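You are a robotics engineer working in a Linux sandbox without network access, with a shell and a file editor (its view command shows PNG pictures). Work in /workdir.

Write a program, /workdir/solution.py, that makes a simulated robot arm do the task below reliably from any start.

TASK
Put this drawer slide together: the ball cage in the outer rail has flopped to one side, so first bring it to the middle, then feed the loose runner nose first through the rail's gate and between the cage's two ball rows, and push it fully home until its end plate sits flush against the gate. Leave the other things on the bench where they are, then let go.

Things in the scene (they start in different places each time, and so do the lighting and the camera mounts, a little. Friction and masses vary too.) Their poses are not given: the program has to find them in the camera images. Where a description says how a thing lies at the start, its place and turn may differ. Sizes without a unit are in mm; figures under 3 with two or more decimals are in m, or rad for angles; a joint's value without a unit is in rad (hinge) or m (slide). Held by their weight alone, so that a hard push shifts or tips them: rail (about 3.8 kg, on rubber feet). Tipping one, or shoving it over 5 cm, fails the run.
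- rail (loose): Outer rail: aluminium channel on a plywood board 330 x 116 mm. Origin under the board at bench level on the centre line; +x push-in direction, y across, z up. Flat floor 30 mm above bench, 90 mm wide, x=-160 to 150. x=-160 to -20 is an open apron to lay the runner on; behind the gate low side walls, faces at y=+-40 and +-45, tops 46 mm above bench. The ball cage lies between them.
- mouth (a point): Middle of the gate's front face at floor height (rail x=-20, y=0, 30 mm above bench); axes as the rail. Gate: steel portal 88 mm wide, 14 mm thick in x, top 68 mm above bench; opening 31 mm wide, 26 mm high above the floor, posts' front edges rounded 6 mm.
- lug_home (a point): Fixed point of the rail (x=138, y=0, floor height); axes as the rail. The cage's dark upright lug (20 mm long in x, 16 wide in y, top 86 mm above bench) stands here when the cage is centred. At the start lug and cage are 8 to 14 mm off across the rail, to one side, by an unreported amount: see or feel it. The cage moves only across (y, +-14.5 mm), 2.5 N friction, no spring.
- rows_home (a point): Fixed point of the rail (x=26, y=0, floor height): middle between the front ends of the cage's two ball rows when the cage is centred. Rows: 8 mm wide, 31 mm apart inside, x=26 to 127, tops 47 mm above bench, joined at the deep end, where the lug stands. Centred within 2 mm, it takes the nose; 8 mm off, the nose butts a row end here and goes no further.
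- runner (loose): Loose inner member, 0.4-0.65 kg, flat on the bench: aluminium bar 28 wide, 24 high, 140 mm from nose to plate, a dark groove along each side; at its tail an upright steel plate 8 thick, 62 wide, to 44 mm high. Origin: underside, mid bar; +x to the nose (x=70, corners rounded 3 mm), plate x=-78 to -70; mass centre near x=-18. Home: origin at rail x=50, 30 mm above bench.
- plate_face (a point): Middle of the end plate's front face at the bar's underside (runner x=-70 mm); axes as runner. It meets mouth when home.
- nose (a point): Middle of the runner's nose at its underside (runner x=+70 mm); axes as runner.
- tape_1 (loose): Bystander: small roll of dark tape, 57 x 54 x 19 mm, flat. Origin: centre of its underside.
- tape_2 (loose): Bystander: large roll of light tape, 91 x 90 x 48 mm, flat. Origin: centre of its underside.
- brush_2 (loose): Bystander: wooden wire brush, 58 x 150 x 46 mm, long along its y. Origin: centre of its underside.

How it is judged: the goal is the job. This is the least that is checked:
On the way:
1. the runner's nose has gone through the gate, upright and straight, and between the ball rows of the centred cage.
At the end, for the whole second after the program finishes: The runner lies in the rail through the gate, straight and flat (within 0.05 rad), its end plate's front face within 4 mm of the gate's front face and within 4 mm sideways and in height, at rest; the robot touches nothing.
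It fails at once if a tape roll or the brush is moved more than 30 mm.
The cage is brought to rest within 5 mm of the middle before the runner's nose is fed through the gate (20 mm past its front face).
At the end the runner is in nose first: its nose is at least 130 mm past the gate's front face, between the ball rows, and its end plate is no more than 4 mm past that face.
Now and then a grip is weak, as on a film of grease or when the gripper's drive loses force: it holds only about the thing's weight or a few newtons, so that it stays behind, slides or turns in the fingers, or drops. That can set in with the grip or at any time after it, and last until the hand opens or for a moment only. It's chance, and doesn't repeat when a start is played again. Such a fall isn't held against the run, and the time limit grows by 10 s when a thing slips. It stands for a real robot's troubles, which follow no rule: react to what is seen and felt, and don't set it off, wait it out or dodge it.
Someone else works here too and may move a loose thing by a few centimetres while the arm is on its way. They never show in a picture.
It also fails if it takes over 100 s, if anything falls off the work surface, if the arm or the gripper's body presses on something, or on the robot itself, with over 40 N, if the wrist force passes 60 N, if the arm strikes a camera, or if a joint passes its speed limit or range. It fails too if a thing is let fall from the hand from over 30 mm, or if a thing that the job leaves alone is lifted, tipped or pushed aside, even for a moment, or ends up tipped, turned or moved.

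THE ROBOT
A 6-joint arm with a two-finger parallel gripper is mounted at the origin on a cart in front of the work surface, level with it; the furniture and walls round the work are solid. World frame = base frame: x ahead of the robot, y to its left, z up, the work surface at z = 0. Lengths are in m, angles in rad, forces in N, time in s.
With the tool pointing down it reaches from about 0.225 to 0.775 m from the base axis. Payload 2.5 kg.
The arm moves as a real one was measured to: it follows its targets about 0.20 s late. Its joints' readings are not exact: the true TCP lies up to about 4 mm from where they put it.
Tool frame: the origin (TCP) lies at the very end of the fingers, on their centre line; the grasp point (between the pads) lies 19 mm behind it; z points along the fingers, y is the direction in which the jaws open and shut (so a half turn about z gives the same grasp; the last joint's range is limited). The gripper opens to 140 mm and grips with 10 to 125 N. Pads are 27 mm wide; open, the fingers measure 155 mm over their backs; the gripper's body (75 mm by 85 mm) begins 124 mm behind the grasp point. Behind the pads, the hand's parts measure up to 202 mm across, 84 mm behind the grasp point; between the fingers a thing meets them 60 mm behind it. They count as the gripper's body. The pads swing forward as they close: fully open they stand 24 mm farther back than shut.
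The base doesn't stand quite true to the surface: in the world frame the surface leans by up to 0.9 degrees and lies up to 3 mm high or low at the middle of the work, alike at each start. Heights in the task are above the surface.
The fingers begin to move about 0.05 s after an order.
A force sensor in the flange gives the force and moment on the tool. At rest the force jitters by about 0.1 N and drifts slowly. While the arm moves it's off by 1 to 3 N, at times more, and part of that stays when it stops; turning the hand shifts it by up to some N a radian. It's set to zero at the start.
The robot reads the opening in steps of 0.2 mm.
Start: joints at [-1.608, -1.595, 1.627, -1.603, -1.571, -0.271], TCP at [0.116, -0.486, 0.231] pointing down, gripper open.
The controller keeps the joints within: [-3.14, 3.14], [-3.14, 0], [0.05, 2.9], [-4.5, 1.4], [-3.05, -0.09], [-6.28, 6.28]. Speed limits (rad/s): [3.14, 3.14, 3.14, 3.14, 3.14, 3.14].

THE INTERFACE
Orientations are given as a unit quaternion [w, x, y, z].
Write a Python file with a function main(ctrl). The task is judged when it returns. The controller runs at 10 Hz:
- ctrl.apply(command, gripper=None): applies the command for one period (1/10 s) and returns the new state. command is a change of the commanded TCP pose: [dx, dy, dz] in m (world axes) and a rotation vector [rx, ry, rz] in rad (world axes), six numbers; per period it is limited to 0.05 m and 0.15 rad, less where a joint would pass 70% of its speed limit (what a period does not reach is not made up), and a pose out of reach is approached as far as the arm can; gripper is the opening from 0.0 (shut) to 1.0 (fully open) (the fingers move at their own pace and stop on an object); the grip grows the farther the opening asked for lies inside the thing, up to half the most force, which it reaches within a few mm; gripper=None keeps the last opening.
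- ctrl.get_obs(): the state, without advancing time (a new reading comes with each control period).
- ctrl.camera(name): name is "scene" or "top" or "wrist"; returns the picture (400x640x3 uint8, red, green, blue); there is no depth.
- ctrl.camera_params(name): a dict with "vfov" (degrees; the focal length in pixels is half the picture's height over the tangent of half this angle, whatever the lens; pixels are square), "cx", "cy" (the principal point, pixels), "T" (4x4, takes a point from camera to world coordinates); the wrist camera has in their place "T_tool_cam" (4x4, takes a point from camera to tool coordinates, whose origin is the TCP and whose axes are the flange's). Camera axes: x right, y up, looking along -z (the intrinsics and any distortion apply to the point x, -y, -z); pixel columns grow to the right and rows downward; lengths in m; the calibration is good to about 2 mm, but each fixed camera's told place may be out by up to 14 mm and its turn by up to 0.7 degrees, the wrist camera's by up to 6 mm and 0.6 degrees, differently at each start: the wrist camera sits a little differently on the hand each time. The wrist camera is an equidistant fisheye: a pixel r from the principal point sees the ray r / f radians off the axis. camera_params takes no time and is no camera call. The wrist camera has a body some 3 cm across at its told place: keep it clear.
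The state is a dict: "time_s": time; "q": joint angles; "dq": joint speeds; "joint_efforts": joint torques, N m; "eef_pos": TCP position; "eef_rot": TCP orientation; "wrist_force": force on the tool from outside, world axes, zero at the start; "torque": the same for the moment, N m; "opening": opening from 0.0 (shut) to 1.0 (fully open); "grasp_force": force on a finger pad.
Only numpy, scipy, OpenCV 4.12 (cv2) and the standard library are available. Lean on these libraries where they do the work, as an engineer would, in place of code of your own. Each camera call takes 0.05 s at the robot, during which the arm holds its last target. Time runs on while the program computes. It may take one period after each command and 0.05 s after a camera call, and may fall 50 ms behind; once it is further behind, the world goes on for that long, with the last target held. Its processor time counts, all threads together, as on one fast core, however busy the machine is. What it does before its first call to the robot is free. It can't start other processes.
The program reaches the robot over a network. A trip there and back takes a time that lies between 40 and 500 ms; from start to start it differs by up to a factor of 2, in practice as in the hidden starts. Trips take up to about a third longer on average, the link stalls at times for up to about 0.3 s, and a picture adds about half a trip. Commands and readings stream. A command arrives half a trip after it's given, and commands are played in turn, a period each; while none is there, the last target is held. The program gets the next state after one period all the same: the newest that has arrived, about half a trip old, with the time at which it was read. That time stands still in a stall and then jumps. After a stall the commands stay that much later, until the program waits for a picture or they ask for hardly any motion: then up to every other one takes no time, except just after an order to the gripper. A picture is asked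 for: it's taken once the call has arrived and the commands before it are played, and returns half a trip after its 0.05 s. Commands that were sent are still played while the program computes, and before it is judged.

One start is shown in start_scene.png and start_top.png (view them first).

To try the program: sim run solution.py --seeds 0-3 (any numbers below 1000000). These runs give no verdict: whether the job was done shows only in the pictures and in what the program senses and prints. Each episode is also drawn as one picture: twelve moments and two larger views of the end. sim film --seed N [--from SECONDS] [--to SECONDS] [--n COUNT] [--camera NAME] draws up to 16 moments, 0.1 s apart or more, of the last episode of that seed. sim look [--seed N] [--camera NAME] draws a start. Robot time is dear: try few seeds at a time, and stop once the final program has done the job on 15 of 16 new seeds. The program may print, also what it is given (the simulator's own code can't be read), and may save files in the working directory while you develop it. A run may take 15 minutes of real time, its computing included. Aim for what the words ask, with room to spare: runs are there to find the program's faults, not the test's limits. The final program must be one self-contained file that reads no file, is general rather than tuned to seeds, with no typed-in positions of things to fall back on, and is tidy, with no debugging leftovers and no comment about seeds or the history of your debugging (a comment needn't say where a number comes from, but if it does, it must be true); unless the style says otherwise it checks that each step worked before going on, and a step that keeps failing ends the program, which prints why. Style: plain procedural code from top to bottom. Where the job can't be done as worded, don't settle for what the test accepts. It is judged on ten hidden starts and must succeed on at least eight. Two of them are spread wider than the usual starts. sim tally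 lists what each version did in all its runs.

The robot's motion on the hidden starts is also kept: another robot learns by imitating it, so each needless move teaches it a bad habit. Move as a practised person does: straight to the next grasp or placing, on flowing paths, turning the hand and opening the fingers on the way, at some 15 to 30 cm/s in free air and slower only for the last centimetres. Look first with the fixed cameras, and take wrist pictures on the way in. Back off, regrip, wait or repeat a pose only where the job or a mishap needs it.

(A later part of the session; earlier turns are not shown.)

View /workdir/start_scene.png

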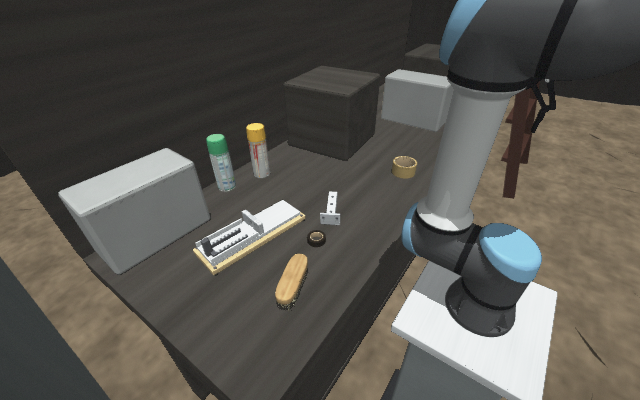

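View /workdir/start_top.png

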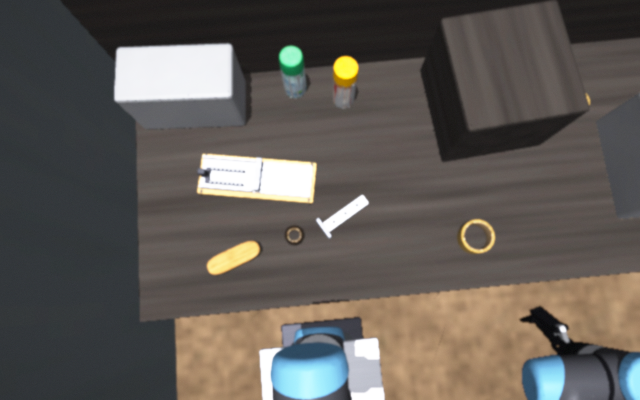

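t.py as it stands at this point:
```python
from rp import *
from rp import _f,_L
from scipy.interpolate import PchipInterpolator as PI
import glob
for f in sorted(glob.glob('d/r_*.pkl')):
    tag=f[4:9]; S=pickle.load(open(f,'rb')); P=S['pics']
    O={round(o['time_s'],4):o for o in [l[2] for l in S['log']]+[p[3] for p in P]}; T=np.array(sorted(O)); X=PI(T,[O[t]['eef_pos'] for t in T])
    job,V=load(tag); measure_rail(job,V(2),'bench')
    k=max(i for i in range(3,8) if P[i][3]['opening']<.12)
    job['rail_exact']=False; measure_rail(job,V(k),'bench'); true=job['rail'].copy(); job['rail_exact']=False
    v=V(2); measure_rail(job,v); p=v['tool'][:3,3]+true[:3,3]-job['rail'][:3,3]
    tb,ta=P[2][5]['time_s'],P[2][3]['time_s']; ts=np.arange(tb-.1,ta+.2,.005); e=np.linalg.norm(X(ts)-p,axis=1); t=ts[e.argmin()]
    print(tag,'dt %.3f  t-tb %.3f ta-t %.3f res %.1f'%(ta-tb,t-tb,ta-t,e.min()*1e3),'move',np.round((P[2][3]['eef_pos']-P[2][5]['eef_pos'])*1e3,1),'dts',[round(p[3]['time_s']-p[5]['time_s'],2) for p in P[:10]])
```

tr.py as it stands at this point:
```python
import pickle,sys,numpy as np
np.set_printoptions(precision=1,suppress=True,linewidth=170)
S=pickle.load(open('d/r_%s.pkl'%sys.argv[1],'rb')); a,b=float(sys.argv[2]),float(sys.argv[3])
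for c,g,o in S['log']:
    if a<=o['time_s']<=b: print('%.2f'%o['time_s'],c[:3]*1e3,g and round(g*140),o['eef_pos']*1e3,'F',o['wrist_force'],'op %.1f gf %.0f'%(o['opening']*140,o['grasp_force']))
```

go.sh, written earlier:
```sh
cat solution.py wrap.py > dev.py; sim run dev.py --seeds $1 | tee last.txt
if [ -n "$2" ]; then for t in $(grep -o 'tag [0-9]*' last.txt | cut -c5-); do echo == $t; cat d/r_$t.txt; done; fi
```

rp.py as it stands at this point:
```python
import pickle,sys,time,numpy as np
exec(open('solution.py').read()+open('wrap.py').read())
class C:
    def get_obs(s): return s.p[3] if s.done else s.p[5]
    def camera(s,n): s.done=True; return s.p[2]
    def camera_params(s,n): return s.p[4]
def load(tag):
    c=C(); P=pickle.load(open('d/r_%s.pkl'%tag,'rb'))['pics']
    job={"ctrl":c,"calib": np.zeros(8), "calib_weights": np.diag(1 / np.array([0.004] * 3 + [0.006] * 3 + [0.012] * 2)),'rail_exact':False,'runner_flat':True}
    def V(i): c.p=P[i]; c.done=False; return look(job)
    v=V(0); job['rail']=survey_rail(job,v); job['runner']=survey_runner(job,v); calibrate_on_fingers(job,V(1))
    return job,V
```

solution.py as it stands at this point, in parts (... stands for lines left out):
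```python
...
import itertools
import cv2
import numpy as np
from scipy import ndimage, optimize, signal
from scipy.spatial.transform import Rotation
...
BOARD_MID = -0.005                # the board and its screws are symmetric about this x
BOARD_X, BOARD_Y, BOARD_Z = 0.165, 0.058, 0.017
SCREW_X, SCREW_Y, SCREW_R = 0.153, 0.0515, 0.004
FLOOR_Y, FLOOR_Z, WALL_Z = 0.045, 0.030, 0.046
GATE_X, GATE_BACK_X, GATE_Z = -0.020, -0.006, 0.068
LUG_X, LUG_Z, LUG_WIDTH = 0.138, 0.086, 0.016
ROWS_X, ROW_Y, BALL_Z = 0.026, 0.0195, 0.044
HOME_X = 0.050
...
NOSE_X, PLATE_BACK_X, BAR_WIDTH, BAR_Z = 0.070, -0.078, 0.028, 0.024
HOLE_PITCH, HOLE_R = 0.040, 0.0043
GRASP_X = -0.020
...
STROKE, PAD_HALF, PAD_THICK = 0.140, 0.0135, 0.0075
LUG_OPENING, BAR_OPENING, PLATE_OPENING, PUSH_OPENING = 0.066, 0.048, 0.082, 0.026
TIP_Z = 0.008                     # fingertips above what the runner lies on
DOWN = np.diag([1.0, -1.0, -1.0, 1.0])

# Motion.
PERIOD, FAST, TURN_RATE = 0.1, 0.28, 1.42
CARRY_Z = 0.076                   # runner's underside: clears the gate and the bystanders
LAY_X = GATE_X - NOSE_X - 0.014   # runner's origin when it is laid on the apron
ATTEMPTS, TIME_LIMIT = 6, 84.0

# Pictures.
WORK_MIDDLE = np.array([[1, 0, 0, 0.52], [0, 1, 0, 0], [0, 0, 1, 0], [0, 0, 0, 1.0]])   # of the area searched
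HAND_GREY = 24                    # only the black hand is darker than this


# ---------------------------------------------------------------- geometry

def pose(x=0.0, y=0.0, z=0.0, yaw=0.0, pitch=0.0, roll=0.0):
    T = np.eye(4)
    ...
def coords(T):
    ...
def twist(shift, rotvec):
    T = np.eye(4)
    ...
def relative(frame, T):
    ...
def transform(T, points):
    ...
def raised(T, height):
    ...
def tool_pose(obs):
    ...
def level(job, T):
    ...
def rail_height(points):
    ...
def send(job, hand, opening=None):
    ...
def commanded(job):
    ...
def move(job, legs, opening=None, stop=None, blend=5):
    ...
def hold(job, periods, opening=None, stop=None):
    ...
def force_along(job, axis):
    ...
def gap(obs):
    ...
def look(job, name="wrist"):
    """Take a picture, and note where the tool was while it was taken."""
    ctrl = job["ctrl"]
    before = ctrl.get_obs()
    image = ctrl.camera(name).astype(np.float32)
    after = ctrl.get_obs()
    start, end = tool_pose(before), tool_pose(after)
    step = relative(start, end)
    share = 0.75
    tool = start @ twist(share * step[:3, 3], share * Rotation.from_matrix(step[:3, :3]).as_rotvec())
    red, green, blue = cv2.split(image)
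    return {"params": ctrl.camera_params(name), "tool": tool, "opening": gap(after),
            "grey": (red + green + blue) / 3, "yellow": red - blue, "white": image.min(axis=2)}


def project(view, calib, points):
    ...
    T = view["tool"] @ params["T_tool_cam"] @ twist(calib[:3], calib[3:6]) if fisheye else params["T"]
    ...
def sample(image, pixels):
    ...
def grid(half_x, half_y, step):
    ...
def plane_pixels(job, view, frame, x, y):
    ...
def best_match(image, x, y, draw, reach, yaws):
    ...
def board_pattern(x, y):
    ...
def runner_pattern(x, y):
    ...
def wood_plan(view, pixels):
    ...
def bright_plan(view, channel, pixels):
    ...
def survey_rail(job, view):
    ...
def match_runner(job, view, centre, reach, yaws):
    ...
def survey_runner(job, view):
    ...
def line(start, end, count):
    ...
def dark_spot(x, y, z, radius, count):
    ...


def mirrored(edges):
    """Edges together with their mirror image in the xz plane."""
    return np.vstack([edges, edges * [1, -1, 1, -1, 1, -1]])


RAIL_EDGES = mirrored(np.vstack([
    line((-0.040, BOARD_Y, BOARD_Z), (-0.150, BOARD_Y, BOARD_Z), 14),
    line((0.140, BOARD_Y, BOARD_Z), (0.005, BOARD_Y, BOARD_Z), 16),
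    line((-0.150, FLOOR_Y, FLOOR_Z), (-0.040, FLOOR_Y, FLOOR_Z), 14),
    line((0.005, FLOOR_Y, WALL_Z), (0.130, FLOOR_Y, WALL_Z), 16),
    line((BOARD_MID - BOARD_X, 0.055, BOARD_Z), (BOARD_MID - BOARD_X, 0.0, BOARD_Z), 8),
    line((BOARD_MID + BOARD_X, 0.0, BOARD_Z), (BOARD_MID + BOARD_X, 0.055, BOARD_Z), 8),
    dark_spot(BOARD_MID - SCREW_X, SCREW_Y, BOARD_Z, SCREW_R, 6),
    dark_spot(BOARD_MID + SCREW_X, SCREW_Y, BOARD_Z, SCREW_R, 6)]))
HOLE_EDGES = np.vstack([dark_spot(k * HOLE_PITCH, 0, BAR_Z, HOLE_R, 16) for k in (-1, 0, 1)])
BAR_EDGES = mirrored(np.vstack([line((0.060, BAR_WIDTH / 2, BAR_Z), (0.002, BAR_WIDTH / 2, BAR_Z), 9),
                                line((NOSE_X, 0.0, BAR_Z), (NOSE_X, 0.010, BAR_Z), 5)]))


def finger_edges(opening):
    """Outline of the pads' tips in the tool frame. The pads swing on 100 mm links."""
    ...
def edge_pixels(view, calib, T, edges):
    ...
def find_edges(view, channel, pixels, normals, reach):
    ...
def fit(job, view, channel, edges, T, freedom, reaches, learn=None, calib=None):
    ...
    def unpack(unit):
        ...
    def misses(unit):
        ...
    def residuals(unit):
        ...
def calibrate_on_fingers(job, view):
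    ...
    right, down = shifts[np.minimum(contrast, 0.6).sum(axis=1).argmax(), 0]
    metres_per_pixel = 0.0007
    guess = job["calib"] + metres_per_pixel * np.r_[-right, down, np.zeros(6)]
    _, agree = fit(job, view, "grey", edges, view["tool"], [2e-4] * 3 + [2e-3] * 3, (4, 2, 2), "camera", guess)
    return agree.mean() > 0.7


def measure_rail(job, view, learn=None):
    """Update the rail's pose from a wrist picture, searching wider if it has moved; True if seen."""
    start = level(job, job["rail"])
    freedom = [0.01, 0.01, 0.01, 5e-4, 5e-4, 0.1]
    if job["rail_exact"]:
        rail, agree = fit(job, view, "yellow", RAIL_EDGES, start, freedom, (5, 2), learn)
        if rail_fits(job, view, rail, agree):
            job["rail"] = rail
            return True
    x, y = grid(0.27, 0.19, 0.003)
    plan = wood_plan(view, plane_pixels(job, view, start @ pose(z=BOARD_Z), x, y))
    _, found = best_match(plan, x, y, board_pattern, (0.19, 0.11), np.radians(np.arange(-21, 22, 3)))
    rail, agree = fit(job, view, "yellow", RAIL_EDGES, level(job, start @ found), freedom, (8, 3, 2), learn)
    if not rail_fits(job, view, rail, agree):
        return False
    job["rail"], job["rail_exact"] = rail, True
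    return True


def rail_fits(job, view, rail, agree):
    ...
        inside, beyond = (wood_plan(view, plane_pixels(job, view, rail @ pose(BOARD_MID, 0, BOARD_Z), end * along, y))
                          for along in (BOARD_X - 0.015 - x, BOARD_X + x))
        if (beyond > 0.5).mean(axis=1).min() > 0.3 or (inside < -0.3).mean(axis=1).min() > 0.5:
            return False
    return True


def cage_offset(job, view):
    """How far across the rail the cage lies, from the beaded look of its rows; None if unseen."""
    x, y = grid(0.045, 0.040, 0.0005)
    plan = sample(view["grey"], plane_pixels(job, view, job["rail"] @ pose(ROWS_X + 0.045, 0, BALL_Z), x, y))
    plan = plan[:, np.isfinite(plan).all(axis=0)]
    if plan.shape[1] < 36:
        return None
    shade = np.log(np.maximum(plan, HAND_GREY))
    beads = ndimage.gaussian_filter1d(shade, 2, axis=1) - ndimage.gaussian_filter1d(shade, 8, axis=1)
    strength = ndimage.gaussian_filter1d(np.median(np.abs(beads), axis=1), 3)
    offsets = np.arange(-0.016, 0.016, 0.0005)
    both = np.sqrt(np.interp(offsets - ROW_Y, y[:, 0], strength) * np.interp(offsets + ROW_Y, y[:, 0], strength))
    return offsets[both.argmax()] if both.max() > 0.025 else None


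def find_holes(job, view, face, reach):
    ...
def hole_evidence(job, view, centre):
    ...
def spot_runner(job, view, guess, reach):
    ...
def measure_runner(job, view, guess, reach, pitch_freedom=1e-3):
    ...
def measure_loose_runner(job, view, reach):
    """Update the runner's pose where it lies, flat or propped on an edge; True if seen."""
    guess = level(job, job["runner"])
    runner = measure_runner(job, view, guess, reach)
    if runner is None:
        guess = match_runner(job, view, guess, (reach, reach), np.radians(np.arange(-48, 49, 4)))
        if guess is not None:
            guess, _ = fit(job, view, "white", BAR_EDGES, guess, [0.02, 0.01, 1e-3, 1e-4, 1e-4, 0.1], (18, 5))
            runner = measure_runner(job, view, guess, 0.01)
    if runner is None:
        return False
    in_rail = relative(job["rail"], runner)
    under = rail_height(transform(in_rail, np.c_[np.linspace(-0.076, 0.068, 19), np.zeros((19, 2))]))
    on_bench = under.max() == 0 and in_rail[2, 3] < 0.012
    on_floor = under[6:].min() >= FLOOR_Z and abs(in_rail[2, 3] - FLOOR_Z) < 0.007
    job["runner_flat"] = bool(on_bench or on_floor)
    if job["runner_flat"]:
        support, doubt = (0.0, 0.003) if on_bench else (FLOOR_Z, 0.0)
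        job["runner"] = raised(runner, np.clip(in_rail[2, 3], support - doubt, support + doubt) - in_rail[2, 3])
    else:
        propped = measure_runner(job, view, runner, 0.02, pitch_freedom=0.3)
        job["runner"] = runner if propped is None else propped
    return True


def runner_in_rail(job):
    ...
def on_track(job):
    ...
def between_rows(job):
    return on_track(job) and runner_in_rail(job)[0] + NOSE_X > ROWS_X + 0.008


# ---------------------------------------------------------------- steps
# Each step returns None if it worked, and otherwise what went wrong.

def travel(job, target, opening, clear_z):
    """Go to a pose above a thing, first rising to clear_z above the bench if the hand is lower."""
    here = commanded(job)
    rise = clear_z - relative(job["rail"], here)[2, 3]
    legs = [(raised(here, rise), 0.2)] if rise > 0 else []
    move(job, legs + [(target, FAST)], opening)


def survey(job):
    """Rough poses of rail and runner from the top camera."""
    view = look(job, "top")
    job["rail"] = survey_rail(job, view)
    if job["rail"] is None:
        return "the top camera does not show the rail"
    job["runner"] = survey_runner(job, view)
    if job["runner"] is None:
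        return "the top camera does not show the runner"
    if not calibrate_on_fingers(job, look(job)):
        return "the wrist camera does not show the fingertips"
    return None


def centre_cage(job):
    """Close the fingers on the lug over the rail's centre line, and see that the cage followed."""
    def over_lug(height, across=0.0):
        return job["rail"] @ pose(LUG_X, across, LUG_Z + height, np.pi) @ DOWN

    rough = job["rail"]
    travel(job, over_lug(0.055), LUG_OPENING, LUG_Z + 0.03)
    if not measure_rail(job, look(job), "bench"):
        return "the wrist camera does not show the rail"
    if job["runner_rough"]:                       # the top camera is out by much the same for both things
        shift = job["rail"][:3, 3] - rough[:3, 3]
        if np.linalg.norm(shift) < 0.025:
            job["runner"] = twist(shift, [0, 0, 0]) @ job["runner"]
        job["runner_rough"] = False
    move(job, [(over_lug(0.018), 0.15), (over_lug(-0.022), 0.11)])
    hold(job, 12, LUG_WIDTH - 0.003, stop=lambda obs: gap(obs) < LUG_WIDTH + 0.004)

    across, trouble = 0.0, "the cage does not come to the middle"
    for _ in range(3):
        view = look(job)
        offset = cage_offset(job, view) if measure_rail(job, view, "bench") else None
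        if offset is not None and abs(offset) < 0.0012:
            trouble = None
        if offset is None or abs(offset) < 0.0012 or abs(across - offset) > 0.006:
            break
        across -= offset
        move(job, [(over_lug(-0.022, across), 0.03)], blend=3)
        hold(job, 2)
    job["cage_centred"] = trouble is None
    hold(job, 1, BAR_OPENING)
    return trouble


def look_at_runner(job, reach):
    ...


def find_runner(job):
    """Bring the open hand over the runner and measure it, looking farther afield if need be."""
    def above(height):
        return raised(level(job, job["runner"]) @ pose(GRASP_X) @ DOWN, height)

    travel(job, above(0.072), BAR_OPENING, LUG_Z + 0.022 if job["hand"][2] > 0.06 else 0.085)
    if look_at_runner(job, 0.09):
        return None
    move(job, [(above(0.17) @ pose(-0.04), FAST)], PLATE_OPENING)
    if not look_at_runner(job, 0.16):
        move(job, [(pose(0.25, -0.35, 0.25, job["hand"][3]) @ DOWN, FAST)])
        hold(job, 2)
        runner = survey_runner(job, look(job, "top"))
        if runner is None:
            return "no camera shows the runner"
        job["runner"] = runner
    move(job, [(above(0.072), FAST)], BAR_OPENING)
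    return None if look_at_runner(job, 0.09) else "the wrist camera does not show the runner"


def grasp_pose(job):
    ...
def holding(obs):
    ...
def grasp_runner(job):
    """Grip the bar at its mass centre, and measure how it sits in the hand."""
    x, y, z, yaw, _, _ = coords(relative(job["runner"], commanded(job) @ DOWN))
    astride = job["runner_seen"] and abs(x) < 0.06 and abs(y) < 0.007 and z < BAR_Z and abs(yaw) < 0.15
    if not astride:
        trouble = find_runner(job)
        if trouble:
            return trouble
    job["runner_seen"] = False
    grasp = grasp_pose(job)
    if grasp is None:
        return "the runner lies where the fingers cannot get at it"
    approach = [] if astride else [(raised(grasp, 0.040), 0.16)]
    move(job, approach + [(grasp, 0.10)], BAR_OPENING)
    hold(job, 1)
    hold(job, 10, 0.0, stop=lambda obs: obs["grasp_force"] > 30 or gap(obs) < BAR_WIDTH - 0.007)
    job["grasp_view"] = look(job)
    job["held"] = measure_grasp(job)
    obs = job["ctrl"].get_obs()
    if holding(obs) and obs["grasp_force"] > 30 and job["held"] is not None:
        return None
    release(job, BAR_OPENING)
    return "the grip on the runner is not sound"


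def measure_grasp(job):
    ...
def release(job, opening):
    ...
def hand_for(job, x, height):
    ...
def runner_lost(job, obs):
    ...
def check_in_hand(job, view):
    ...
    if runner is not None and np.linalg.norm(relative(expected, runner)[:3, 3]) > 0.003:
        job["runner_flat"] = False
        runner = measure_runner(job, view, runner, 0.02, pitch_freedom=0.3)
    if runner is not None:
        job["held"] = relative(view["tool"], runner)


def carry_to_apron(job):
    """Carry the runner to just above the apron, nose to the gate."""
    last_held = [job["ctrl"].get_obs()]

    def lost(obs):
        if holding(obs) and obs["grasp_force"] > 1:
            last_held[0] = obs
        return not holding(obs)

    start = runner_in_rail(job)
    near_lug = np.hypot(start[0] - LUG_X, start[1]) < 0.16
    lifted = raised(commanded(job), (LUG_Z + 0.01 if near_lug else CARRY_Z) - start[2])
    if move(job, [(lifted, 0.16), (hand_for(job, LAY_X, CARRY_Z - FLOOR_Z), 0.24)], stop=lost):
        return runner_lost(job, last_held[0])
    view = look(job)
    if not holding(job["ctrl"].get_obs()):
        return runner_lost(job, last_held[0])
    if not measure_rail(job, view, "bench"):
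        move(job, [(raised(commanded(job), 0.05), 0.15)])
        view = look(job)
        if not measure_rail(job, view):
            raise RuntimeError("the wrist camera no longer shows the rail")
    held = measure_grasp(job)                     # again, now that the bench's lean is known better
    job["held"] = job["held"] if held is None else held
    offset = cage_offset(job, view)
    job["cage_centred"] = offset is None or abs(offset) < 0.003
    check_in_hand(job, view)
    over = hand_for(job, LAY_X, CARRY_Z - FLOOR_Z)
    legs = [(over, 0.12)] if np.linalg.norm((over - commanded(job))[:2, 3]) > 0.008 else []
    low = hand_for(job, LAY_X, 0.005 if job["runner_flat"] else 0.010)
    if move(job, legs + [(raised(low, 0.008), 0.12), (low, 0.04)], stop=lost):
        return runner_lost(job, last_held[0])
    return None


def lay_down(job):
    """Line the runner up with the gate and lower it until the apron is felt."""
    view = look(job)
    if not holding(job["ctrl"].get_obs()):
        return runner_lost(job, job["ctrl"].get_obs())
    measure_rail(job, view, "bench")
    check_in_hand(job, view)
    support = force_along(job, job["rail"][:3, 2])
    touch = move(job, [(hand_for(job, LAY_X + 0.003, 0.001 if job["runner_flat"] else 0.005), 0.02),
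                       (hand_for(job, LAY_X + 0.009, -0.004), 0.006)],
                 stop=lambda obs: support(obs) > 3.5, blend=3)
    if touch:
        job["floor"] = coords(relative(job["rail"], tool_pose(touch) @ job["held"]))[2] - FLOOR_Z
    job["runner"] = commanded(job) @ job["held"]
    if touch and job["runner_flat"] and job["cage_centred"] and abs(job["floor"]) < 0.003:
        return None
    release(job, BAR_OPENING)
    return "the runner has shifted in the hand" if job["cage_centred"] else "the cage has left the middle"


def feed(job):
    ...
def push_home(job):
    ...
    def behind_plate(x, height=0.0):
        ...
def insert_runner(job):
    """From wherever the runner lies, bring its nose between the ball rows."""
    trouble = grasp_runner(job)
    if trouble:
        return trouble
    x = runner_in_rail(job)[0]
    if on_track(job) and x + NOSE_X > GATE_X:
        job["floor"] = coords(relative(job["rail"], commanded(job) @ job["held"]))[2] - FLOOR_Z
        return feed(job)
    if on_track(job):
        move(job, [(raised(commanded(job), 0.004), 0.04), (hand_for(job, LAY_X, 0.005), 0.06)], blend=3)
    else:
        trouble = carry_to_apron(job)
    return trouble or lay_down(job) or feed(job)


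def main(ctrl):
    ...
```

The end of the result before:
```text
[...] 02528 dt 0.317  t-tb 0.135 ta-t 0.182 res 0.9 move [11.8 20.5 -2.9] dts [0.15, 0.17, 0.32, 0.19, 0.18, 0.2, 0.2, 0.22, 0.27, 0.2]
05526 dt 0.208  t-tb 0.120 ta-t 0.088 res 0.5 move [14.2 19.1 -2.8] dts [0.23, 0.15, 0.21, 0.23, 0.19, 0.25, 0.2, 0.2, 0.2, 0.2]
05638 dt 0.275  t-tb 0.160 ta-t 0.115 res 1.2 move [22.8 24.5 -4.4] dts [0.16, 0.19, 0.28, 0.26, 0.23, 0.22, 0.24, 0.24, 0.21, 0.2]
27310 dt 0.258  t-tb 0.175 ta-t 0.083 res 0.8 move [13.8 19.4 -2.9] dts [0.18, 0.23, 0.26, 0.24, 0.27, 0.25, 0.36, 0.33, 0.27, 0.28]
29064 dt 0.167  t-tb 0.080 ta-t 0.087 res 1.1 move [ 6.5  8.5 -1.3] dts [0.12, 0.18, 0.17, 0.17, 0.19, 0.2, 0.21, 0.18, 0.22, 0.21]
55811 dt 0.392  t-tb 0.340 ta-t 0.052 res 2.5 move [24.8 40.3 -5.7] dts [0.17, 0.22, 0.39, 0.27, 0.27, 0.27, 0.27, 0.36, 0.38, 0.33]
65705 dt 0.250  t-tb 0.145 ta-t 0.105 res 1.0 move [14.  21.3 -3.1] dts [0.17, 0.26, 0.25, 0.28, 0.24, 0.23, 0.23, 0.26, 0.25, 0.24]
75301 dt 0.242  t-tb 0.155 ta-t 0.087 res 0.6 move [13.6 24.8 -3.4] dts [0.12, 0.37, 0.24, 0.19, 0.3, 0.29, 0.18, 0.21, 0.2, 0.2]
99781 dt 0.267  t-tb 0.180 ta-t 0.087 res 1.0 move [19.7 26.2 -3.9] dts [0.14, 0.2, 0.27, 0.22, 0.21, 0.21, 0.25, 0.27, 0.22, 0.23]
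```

```bash
cd /workdir; python3 - <<'E'
s=open('solution.py').read()
def R(a,b):
    global s
    assert s.count(a)==1,(s.count(a),a); s=s.replace(a,b)
def F(name,nxt,new):
    global s
    a=s.index("def "+name+"("); b=s.index(nxt,a+5); s=s[:a]+new+s[b:]
R('''    step = relative(start, end)
    share = 0.75
''','''    # In between, the arm closes in on its last target about exponentially.
    left = [np.linalg.norm(relative(T, commanded(job))[:3] - np.eye(4)[:3], axis=0) @ [0.1, 0, 0, 1] + 1e-4
            for T in (start, end)]
    decay = min(left[1] / left[0], 0.99)
    elapsed = max(1 - PICTURE_AGE / max(after["time_s"] - before["time_s"], 0.01), 0.4)
    share = (1 - decay ** elapsed) / (1 - decay)
    step = relative(start, end)
''')
R('''HAND_GREY = 24 ''','''PICTURE_AGE = 0.09                # s by which a picture is older than the state that comes with it
HAND_GREY = 24 ''')
a=s.index("RAIL_EDGES = mirrored"); b=s.index("HOLE_EDGES =")
s=s[:a]+'''RAIL_SIDES = mirrored(np.vstack([
    line((-0.040, BOARD_Y, BOARD_Z), (-0.150, BOARD_Y, BOARD_Z), 14),
    line((0.140, BOARD_Y, BOARD_Z), (0.005, BOARD_Y, BOARD_Z), 16),
    line((-0.150, FLOOR_Y, FLOOR_Z), (-0.040, FLOOR_Y, FLOOR_Z), 14),
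    line((0.005, FLOOR_Y, WALL_Z), (0.130, FLOOR_Y, WALL_Z), 16)]))
RAIL_ENDS = mirrored(np.vstack([
    line((BOARD_MID - BOARD_X, 0.055, BOARD_Z), (BOARD_MID - BOARD_X, 0.0, BOARD_Z), 8),
    line((BOARD_MID + BOARD_X, 0.0, BOARD_Z), (BOARD_MID + BOARD_X, 0.055, BOARD_Z), 8),
    dark_spot(BOARD_MID - SCREW_X, SCREW_Y, BOARD_Z, SCREW_R, 6),
    dark_spot(BOARD_MID + SCREW_X, SCREW_Y, BOARD_Z, SCREW_R, 6)]))
'''+s[b:]
F("measure_rail","def cage_offset",'''def fit_rail_sides(job, view, guess):
    """The rail's pose, but for its place lengthwise, from its long edges; None unless both sides show."""
    rail, agree = fit(job, view, "yellow", RAIL_SIDES, level(job, guess), [1e-4, 0.01, 0.01, 0.005, 0.005, 0.1], (8, 3))
    left = RAIL_SIDES[:, 1] > 0
    return rail if min(agree[left].sum(), agree[~left].sum()) >= 15 else None


def slide_to_ends(job, view, rail):
    """Slide the rail lengthwise onto a board end and its screws; None if neither end shows."""
    shifts = np.arange(-0.08, 0.08, 0.001)
    _, normals = edge_pixels(view, job["calib"], rail, RAIL_ENDS)
    pixels = project(view, job["calib"], transform(rail, RAIL_ENDS[:, :3] + shifts[:, None, None] * [1, 0, 0]))
    contrast = sample(view["yellow"], pixels + 1.5 * normals) - sample(view["yellow"], pixels - 1.5 * normals)
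    score = np.nansum(np.clip(contrast / 25, -1, 1), axis=1) - 30 * np.abs(shifts)
    return rail @ pose(shifts[score.argmax()]) if score.max() > 6 else None


def measure_rail(job, view, learn=None):
    """Update the rail's pose from a wrist picture, searching wider if it has moved; True if seen."""
    rail = fit_rail_sides(job, view, job["rail"]) if job["rail_exact"] else None
    if rail is None:
        start = level(job, job["rail"])
        x, y = grid(0.27, 0.19, 0.003)
        plan = wood_plan(view, plane_pixels(job, view, start @ pose(z=BOARD_Z), x, y))
        _, found = best_match(plan, x, y, board_pattern, (0.19, 0.11), np.radians(np.arange(-21, 22, 3)))
        rail = fit_rail_sides(job, view, start @ found @ pose(relative(found, np.eye(4))[0, 3]))
    if rail is None:
        return False
    placed = slide_to_ends(job, view, rail)
    if placed is None and not job["rail_exact"]:
        return False
    job["rail"], _ = fit(job, view, "yellow", np.vstack([RAIL_SIDES, RAIL_ENDS]),
                         level(job, rail if placed is None else placed),
                         [0.002, 0.01, 0.01, 5e-4, 5e-4, 0.1], (3, 2), learn)
    job["rail_exact"] = True
    return True


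''')
F("travel","def survey(",'''def travel(job, target, opening, clear_z):
    """Arch over to a pose and come down onto it, first rising to clear_z above the bench if the hand is lower."""
    here = commanded(job)
    rise = clear_z - relative(job["rail"], here)[2, 3]
    legs = [(raised(here, rise), 0.2)] if rise > 0 else []
    move(job, legs + [(raised(target, 0.032), FAST), (target, 0.13)], opening)


''')
R('''    def over_lug(height, across=0.0):
        return job["rail"] @ pose(LUG_X, across, LUG_Z + height, np.pi) @ DOWN''','''    def over_lug(height):
        return job["rail"] @ pose(LUG_X, 0, LUG_Z + height, np.pi) @ DOWN''')
R("travel(job, over_lug(0.055)","travel(job, over_lug(0.045)")
R("(over_lug(0.018), 0.15)","(over_lug(0.016), 0.13)")
R("travel(job, above(0.072), BAR","travel(job, above(0.070), BAR")
R('''    across, trouble = 0.0, "the cage''','''    trouble = "the cage''')
R('''        if offset is not None and abs(offset) < 0.0012:
            trouble = None
        if offset is None or abs(offset) < 0.0012 or abs(across - offset) > 0.006:
            break
        across -= offset
        move(job, [(over_lug(-0.022, across), 0.03)], blend=3)
        hold(job, 2)
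''','''        if offset is None or abs(gap(job["ctrl"].get_obs()) - LUG_WIDTH) > 0.004:
            trouble = "the fingers have not closed on the lug"
            break
        if abs(offset) < 0.0012:
            trouble = None
            break
        move(job, [(twist(-offset * job["rail"][:3, 1], [0, 0, 0]) @ commanded(job), 0.03)], blend=3)
        hold(job, 1)
''')
R('0.001 if job["runner_flat"] else 0.005','0.0018 if job["runner_flat"] else 0.005')
open('solution.py','w').write(s)
s=open('rp.py').read()
s=s.replace("c.done=False; return look(job)","c.done=False; job['hand']=coords(tool_pose(P[i][3])@DOWN); return look(job)")
open('rp.py','w').write(s)
E
cat > t.py <<'E'
from rp import *
from rp import _f,_L
import rp,glob
rng=np.random.default_rng(0)
se=rp.slide_to_ends; last=[None]
def w(j,v,r):
    o=se(j,v,r); last[0]=o is not None; return o
rp.slide_to_ends=w
for f in sorted(glob.glob('d/r_*.pkl')):
    tag=f[4:9]; P=pickle.load(open(f,'rb'))['pics']; job,V=load(tag); out=[]
    for i in range(2,len(P)):
        v=V(i); t=relative(job['rail'],v['tool'])[:3,3]
        if P[i][1]!='wrist' or abs(t[0])>.17 or abs(t[1])>.05: continue
        ok=measure_rail(job,v,'bench' if i<4 else None); seen=last[0]; tr=job['rail'].copy(); bad=0
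        if seen:
          for k in range(3):
            j=dict(job); a=rng.uniform(0,6.3); c=relative(tr,v['tool'])[0,3]*0
            j['rail']=tr@pose(.045*np.cos(a),.045*np.sin(a),0,rng.uniform(-.15,.15))
            bad+= not(measure_rail(j,v) and np.abs(relative(tr,j['rail'])[:2,3]).max()<.002)
        out.append('x%d z%d %s%s%s'%(t[0]*1e3,t[2]*1e3,'' if ok else 'FAIL','E' if seen else '-',' BAD%d'%bad if bad else ''))
        if len(out)>8: break
    print(tag,' | '.join(out))
E
python3 t.py
```

```text
02168 x135 z141 E | x127 z66 E | x137 z137 E | x137 z59 E | x-123 z81 E | x-125 z40 - | x-42 z37 - | x-56 z133 E
02528 x136 z141 E | x132 z65 E | x-127 z84 E | x-126 z45 - | x-39 z42 - | x-54 z132 E | x-56 z130 E BAD2 | x-54 z131 E | x-56 z131 E
05526 x127 z141 E | x133 z65 E | x-126 z84 E | x-124 z45 - | x-40 z40 - | x-53 z142 E
05638 x134 z141 E | x132 z65 E | x-125 z83 E | x-123 z44 E BAD2 | x-38 z41 - | x-51 z147 E
27310 x135 z141 E | x133 z65 E | x-125 z84 E | x-127 z44 - | x-43 z41 - | x-56 z136 E | x-56 z129 E | x-57 z125 E | x-58 z130 E
29064 x134 z141 E | x136 z64 E | x-123 z83 E | x-122 z44 - | x-38 z39 - | x-52 z143 E
55811 x135 z141 E | x128 z66 E | x135 z65 E | x135 z65 E | x137 z137 E | x137 z59 E | x-125 z83 E | x-125 z44 E BAD1 | x-38 z41 -
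65705 x135 z141 E | x133 z65 E | x-124 z83 E | x-122 z45 - | x-38 z41 - | x-51 z144 E
75301 x132 z141 E | x132 z65 E | x-129 z85 E | x-126 z44 - | x-44 z40 E | x-54 z133 E
99781 x133 z141 E | x131 z65 E | x137 z64 E | x137 z65 E | x-126 z81 E | x-125 z42 - | x-38 z39 - | x-53 z136 E
```

```bash
cd /workdir; python3 - <<'E'
s=open('solution.py').read()
def R(a,b):
    global s
    assert s.count(a)==1,(s.count(a),a); s=s.replace(a,b)
R('''    shifts = np.arange(-0.08, 0.08, 0.001)
''','''    overview = relative(rail, view["tool"])[2, 3] > GATE_Z + 0.005 and not between_rows(job)
    reach = 0.08 if overview else 0.008           # from low down the hand hides too much to search far
    shifts = np.arange(-reach, reach, 0.001)
''')
R("CARRY_Z = 0.076 ","CARRY_Z = 0.080 ")
R('''    if move(job, [(lifted, 0.16), (hand_for(job, LAY_X, CARRY_Z - FLOOR_Z), 0.24)], stop=lost):''','''    over = hand_for(job, LAY_X, CARRY_Z - FLOOR_Z)
    if move(job, [(lifted, 0.17), (over, 0.24), (raised(over, -0.005), 0.03)], stop=lost):''')
R('''    over = hand_for(job, LAY_X, CARRY_Z - FLOOR_Z)
    legs''','''    over = hand_for(job, LAY_X, CARRY_Z - FLOOR_Z - 0.005)
    legs''')
open('solution.py','w').write(s)
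E
cat > sm.sh <<'E'
for t in $(grep -o 'tag [0-9]*' last.txt | cut -c5-); do echo $t $(grep -E 'cage_offset|floor' d/r_$t.txt | sed -E 's/.*(floor|offset ->) ([^ ]*).*/\1\2/;s/offset ->/c/') $(grep measure_loose d/r_$t.txt | tail -1 | sed 's/.*in rail//'); done
E
sh go.sh 10-17 | grep -v -e drawn -e printed; sh sm.sh
```

```text
seed 10: ran (25.15 s, 0.23 s of it while the program computed)
  peaks (forces smoothed over 0.04 s; joint_speed as a share of its limit): {'wrist_N': 15.36, 'joint_speed': 0.4}
    tag 82304
    Done: the runner is home.
seed 11: ran (25.53 s, 0.31 s of it while the program computed)
  peaks (forces smoothed over 0.04 s; joint_speed as a share of its limit): {'wrist_N': 17.05, 'joint_speed': 0.46}
    tag 39029
    Done: the runner is home.
seed 12: ran (25.73 s, 0.23 s of it while the program computed)
  peaks (forces smoothed over 0.04 s; joint_speed as a share of its limit): {'wrist_N': 16.34, 'joint_speed': 0.51}
    tag 07190
    Done: the runner is home.
seed 13: ran (25.67 s, 0.16 s of it while the program computed)
  peaks (forces smoothed over 0.04 s; joint_speed as a share of its limit): {'wrist_N': 17.39, 'joint_speed': 0.49}; upsets: ['runner was moved 32 mm at 2.2 s']
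    tag 15812
    Done: the runner is home.
seed 14: ran (23.94 s, 0.49 s of it while the program computed)
  peaks (forces smoothed over 0.04 s; joint_speed as a share of its limit): {'wrist_N': 17.57, 'joint_speed': 0.52}
    tag 94193
    Done: the runner is home.
seed 15: ran (27.17 s, 0.18 s of it while the program computed)
  peaks (forces smoothed over 0.04 s; joint_speed as a share of its limit): {'wrist_N': 15.99, 'joint_speed': 0.38}
    tag 27602
     11.8 grasp_runner -> the grip on the runner is not sound  (341ms)
    Trouble: the grip on the runner is not sound
    Done: the runner is home.
seed 16: ran (23.96 s, 0.4 s of it while the program computed)
  peaks (forces smoothed over 0.04 s; joint_speed as a share of its limit): {'wrist_N': 15.78, 'joint_speed': 0.42}; upsets: ['runner was moved 20 mm at 2.4 s']
    tag 52607
    Done: the runner is home.
seed 17: ran (24.92 s, 0.42 s of it while the program computed)
  peaks (forces smoothed over 0.04 s; joint_speed as a share of its limit): {'wrist_N': 14.33, 'joint_speed': 0.41}
    tag 06696
    Done: the runner is home.
8 run
82304 c0.00mm c-0.50mm floor0.46mm [50.2 1.1 30.0 | 0.12 -0.01 -0.00] flat True (25ms)
39029 c0.00mm c0.00mm floor0.25mm [50.2 -0.0 30.0 | 0.04 -0.00 0.00] flat True (26ms)
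07190 c0.00mm c0.00mm floor0.66mm [49.9 0.3 30.0 | 0.07 -0.01 -0.00] flat True (43ms)
15812 c0.00mm c0.00mm floor0.42mm [49.7 0.6 30.0 | 0.08 -0.00 0.00] flat True (31ms)
94193 c-0.50mm c0.00mm floor0.31mm [50.5 1.1 30.0 | -0.06 -0.00 0.00] flat True (22ms)
27602 c0.00mm c0.00mm floor1.30mm [50.9 0.7 30.0 | 0.02 -0.00 -0.00] flat True (46ms)
52607 c0.50mm c1.00mm floor0.88mm [50.3 1.0 30.0 | 0.04 -0.00 -0.00] flat True (30ms)
06696 c0.00mm c0.00mm floor1.27mm [50.1 0.7 30.0 | -0.09 -0.01 -0.00] flat True (23ms)
```

```bash
cd /workdir; sed -n '6,16p' d/r_27602.txt | cut -c1-150; python3 tr.py 27602 10.2 13.6; sim film --seed 15 --from 1 --to 27 --n 16
```

```text
  6.5 cage_offset -> 0.00mm  (2ms)
  6.6 centre_cage -> None  (440ms)
  9.7 measure_loose_runner -> True [443.3 -207.5 -2.2 | -84.77 0.70 1.21] in rail [-371.7 90.6 3.0 | -164.55 -0.00 -0.00] flat True (55ms)
 11.4 measure_grasp -> [21.5 -0.0 4.2 | -0.03 -0.03 -180.00] [21.5 0.0 -4.2 | 0.03 0.03 0.00] (39ms)
 11.8 measure_loose_runner -> True [443.7 -209.3 -2.2 | -84.76 0.70 1.21] in rail [-373.3 89.9 3.0 | -164.54 -0.00 -0.00] flat True (63ms)
 11.8 grasp_runner -> the grip on the runner is not sound  (341ms)
 12.9 measure_grasp -> [20.1 -0.1 4.5 | 0.00 -0.03 180.00] [20.1 0.1 -4.5 | -0.00 0.03 -0.00] (24ms)
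 12.9 grasp_runner -> None  (66ms)
 16.3 measure_rail -> True [598.1 140.7 4.7 | 79.68 -0.49 -1.15]cal 5.0 0.2 -4.0 | 0.34 -0.15 -0.03 0.28 -1.21 tool_y 0.4 (62ms)
 16.3 measure_grasp -> [20.3 0.0 4.3 | 0.08 0.49 -180.00] [20.3 -0.0 -4.3 | -0.08 -0.49 0.00] (19ms)
 16.3 cage_offset -> 0.00mm  (3ms)
10.28 [  0.2   0.  -10. ] 48 [ 439.4 -188.3   53.7] F [-0.1 -0.4  0.9] op 48.0 gf 0
10.38 [ 0.   0.  -8.3] 48 [ 440.4 -188.1   43.2] F [0.1 0.  0.7] op 48.0 gf 0
10.47 [ 0.   0.  -5.5] 48 [ 441.  -187.9   32.7] F [0.3 0.  0.8] op 48.0 gf 0
10.57 [ 0.   0.  -2.5] 48 [ 441.2 -187.9   23.3] F [ 0.3 -0.2  0.7] op 48.0 gf 0
10.67 [ 0.   0.  -0.5] 48 [ 441.3 -187.8   16.3] F [ 0.2  0.1 -0.2] op 48.0 gf 0
10.78 [0. 0. 0.] None [ 441.3 -187.7   10.8] F [ 0.1 -0.1  0.1] op 48.0 gf 0
10.88 [0. 0. 0.] 0.0 [ 441.3 -187.7    7.9] F [ 0.2 -0.2  0.4] op 48.0 gf 0
10.94 [0. 0. 0.] 0.0 [ 441.3 -187.7    7.1] F [ 0.  -0.2  0.5] op 47.2 gf 0
10.94 [0. 0. 0.] 0.0 [ 441.3 -187.7    7.1] F [ 0.  -0.2  0.5] op 47.2 gf 0
11.18 [0. 0. 0.] 0.0 [ 441.6 -188.     6.7] F [-4.1  2.1 15.1] op 25.1 gf 63
11.54 [0. 0. 0.] 48 [ 441.6 -187.9    6.3] F [ 0.8 -0.5  2. ] op 27.3 gf 14
11.65 [0. 0. 0.] 48 [ 441.4 -187.8    6.2] F [ 0.  -0.2  0.5] op 39.4 gf 0
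11.96 [ 0.  -0.1 -0. ] 48 [ 441.4 -187.7    6.1] F [ 0.1 -0.6  0.6] op 48.0 gf 0
12.05 [ 0.1 -0.4 -0. ] 48 [ 441.4 -187.7    6.1] F [ 0.3 -0.7  0.3] op 48.0 gf 0
12.16 [ 0.1 -0.6 -0. ] 48 [ 441.4 -187.8    6.1] F [ 0.2 -0.4  0.4] op 48.0 gf 0
12.25 [ 0.1 -0.4 -0. ] 48 [ 441.4 -188.     6.1] F [ 0.  -0.5  0.4] op 48.0 gf 0
12.33 [ 0.  -0.1 -0. ] 48 [ 441.5 -188.4    6.1] F [-0.2 -0.4  0.6] op 48.0 gf 0
12.45 [0. 0. 0.] None [ 441.6 -188.9    6.1] F [0.2 0.2 0.5] op 48.0 gf 0
12.55 [0. 0. 0.] 0.0 [ 441.7 -189.2    6.1] F [ 0.1 -0.4  0.3] op 48.0 gf 0
12.66 [0. 0. 0.] 0.0 [ 441.7 -189.4    6.1] F [ 0.4 -0.1  0.6] op 38.0 gf 0
12.75 [0. 0. 0.] 0.0 [ 442.  -189.6    6.4] F [-0.2  0.4  5.3] op 25.1 gf 62
13.06 [0.  0.  1.4] None [ 442.  -189.6    6.4] F [-0.5  0.8  6.7] op 25.1 gf 62
13.16 [0.  0.  5.7] None [ 441.9 -189.6    6.4] F [ 1.6 -0.7  0.4] op 25.1 gf 62
13.24 [ 0.   0.  11.3] None [ 441.6 -189.3    6.6] F [ 0.5 -0.2 -6.5] op 25.1 gf 61
13.36 [ 0.   0.  15.6] None [ 441.2 -189.     9.8] F [ 0.1 -0.2 -7.1] op 25.1 gf 61
13.45 [ 0.3  0.4 16.3] None [ 441.2 -189.    16.3] F [ 0.2 -0.5 -7.4] op 25.1 gf 61
13.55 [ 1.3  2.1 13.6] None [ 441.4 -189.2   27.4] F [-0.2 -0.7 -7.5] op 25.1 gf 61
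picture: /workdir/pics/part_0_15.png
```

```bash
cd /workdir; python3 -c "
import pickle
P=pickle.load(open('d/r_27602.pkl','rb'))['pics']
for k in (5,3): o=P[5][k]; print(o['time_s'],o['opening']*140,o['grasp_force'],o['wrist_force'])"
```

View /workdir/pics/part_0_15.png

```text
11.175 25.074 62.90900945663452 [-4.07997779  2.14772947 15.06033454]
11.45 27.263 13.958364129066467 [ 0.79696527 -0.8228499   1.89653565]
```

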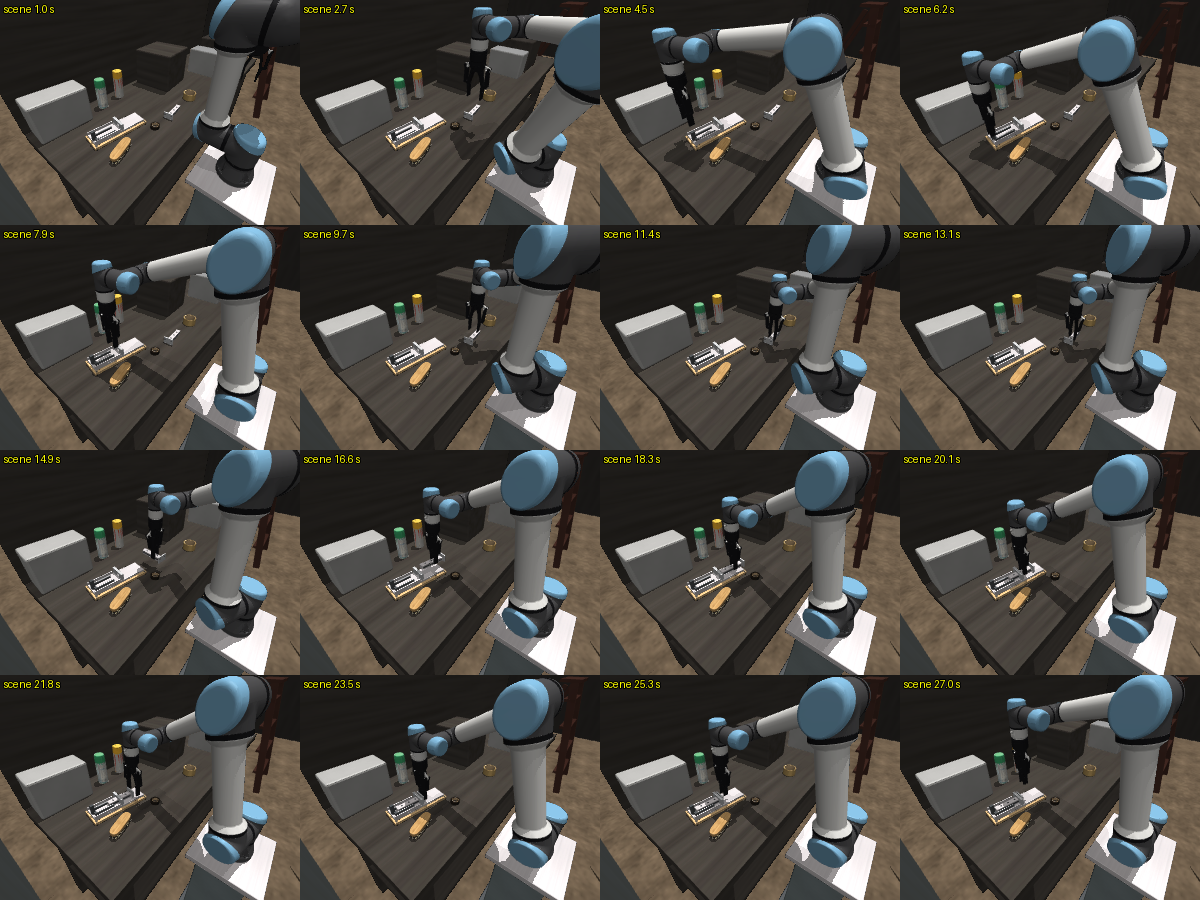

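```bash
cd /workdir; python3 - <<'E'
s=open('solution.py').read()
def R(a,b):
    global s
    assert s.count(a)==1,(s.count(a),a); s=s.replace(a,b)
def F(name,nxt,new):
    global s
    a=s.index("def "+name+"("); b=s.index(nxt,a+5); s=s[:a]+new+s[b:]
R("support, doubt = (0.0, 0.003) if on_bench else (FLOOR_Z, 0.0)","support, doubt = (0.0, 0.003 + 0.012 * np.linalg.norm(in_rail[:2, 3])) if on_bench else (FLOOR_Z, 0.0)")
R("in_rail[2, 3] < 0.012","in_rail[2, 3] < 0.015")
R('''    move(job, legs + [(raised(target, 0.032), FAST), (target, 0.13)], opening)''','''    if np.linalg.norm((target - here)[:2, 3]) < 0.04:
        move(job, [(raised(here, max(target[2, 3] - here[2, 3], 0)), 0.2), (target, 0.13)], opening)
    else:
        move(job, legs + [(raised(target, 0.032), FAST), (target, 0.13)], opening)''')
R('''    legs = [(raised(here, rise), 0.2)] if rise > 0 else []
    if np.linalg.norm((target - here)[:2, 3]) < 0.04:
        move(job, [(raised(here, max(target[2, 3] - here[2, 3], 0)), 0.2), (target, 0.13)], opening)
    else:
        move(job, legs + [(raised(target, 0.032), FAST), (target, 0.13)], opening)''','''    arch = [(raised(target, 0.032), FAST)] if np.linalg.norm((target - here)[:2, 3]) > 0.04 else []
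    move(job, [(raised(here, max(rise, 0)), 0.2)] + arch + [(target, 0.13)], opening)''')
R('''LUG_Z + 0.022 if job["hand"][2] > 0.06 else 0.085)''','''LUG_Z + 0.022 if at_lug else CARRY_Z + TIP_Z)''')
R('''    travel(job, above(0.070), BAR''','''    at_lug = relative(job["rail"], commanded(job))[0, 3] > GATE_X
    travel(job, above(0.070), BAR''')
R('''    def lost(obs):
        if holding(obs) and obs["grasp_force"] > 1:
            last_held[0] = obs
        return not holding(obs)
''','''    picked_at = commanded(job)

    def lost(obs):
        if holding(obs) and obs["grasp_force"] > 1:
            last_held[0] = obs
        return not holding(obs)

    def lost_or_weak_on_lifting(obs):
        return lost(obs) or (obs["grasp_force"] < FIRM and obs["eef_pos"][2] < picked_at[2, 3] + 0.03)
''')
R('''    if move(job, [(lifted, 0.17), (over, 0.24), (raised(over, -0.005), 0.03)], stop=lost):
        return runner_lost(job, last_held[0])
''','''    obs = move(job, [(lifted, 0.17), (over, 0.24), (raised(over, -0.005), 0.03)], stop=lost_or_weak_on_lifting)
    if obs and holding(obs):
        support = force_along(job, np.array([0, 0, 1]))
        move(job, [(raised(picked_at, 0.025), 0.15), (raised(picked_at, 0.001), 0.03)],
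             stop=lambda obs: lost(obs) or support(obs) > 10)
        release(job, BAR_OPENING)
        return "the grip went weak while lifting"
    if obs:
        return runner_lost(job, last_held[0])
''')
R('''    last_held = [job["ctrl"].get_obs()]

    picked_at''','''    last_held = [job["ctrl"].get_obs()]
    picked_at''')
s=s.replace('obs["grasp_force"] > 30','obs["grasp_force"] > FIRM')
R('''DOWN = np''','''FIRM = 30.0                       # force on a pad below which the grip counts as weak
DOWN = np''')
open('solution.py','w').write(s)
E
cat > inj.py <<'E'

_PLAN=eval(open('/workdir/plan.txt').read()) if False else PLANHERE
_st={'n':None,'done':False,'g':None}
def _arm(name):
    fn=globals()[name]
    def w(job,*a):
        if not _st['done'] and _st['plan'][0]==name: _st['n']=0; _st['done']=True
        return fn(job,*a)
    globals()[name]=w
for _n in ('carry_to_apron','feed'): _arm(_n)
_ap=_C.apply
def _apply(s,cmd,g=None):
    if g is not None: _st['g']=g; _st['n']=None if g>.2 else _st['n']
    if _st['n'] is not None:
        _st['n']+=1; _,t0,dur,op=_st['plan']
        if t0<=_st['n']<t0+dur: g=op/140
        elif _st['n']==t0+dur: g=0.0
    return _ap(s,cmd,g)
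_C.apply=_apply
_m2=main
def main(ctrl):
    tag='%05d'%(int(_hl.md5(ctrl.camera_params('top')['T'].round(5).tobytes()).hexdigest(),16)%100000)
    _st['plan']=_PLAN[tag]; print(_st['plan']); _m2(ctrl)
E
sed -i 's/^_PLAN=.*/_PLAN=PLANHERE/' inj.py
cat > gi.sh <<'E'
cat solution.py wrap.py > devi.py; sed "s/PLANHERE/$2/" inj.py >> devi.py; sim run devi.py --seeds $1 | tee last.txt | grep -v -e printed -e Trouble
E
sh gi.sh 10-13 "{'82304':('carry_to_apron',12,3,33),'39029':('carry_to_apron',24,3,33),'07190':('feed',3,99,28.6),'15812':('carry_to_apron',2,99,27.6)}"; sh sm.sh
```

```text
seed 10: ran (30.53 s, 0.54 s of it while the program computed)
  peaks (forces smoothed over 0.04 s; joint_speed as a share of its limit): {'wrist_N': 16.76, 'joint_speed': 0.41}
    ('carry_to_apron', 12, 3, 33)
    tag 82304
     12.7 carry_to_apron -> the runner slipped out of the hand  (18ms)
    Done: the runner is home.
seed 11: ran (27.53 s, 0.2 s of it while the program computed)
  peaks (forces smoothed over 0.04 s; joint_speed as a share of its limit): {'wrist_N': 19.66, 'joint_speed': 0.46}
    ('carry_to_apron', 24, 3, 33)
    tag 39029
     14.0 carry_to_apron -> the runner slipped out of the hand  (32ms)
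    Done: the runner is home.
seed 12: ran (32.85 s, 0.72 s of it while the program computed)
  peaks (forces smoothed over 0.04 s; joint_speed as a share of its limit): {'wrist_N': 16.15, 'joint_speed': 0.51}
    ('feed', 3, 99, 28.6)
    tag 07190
     19.5 feed -> the nose has not reached the ball rows  (202ms)
     22.7 feed -> the nose has not reached the ball rows  (153ms)
    Done: the runner is home.
seed 13: ran (29.23 s, 0.16 s of it while the program computed)
  peaks (forces smoothed over 0.04 s; joint_speed as a share of its limit): {'wrist_N': 16.33, 'joint_speed': 0.42}; upsets: ['runner was moved 32 mm at 2.1 s']
    ('carry_to_apron', 2, 99, 27.6)
    tag 15812
     12.8 carry_to_apron -> the grip went weak while lifting  (106ms)
    Done: the runner is home.
seed 10 drawn, picture: /workdir/pics/film_26_10.png
seed 11 drawn, picture: /workdir/pics/film_26_11.png
seed 12 drawn, picture: /workdir/pics/film_26_12.png
seed 13 drawn, picture: /workdir/pics/film_26_13.png
4 run
82304 c0.00mm c0.00mm floor0.45mm [50.5 1.0 30.0 | 0.19 -0.01 -0.00] flat True (32ms)
39029 c0.50mm floor0.21mm [49.9 0.4 30.0 | -0.02 0.00 0.00] flat True (41ms)
07190 c0.00mm c0.00mm floor1.15mm [50.0 0.4 30.0 | -0.02 -0.00 -0.00] flat True (44ms)
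15812 c0.00mm c-0.50mm floor1.33mm [49.7 0.8 30.0 | 0.11 -0.00 -0.00] flat True (40ms)
```

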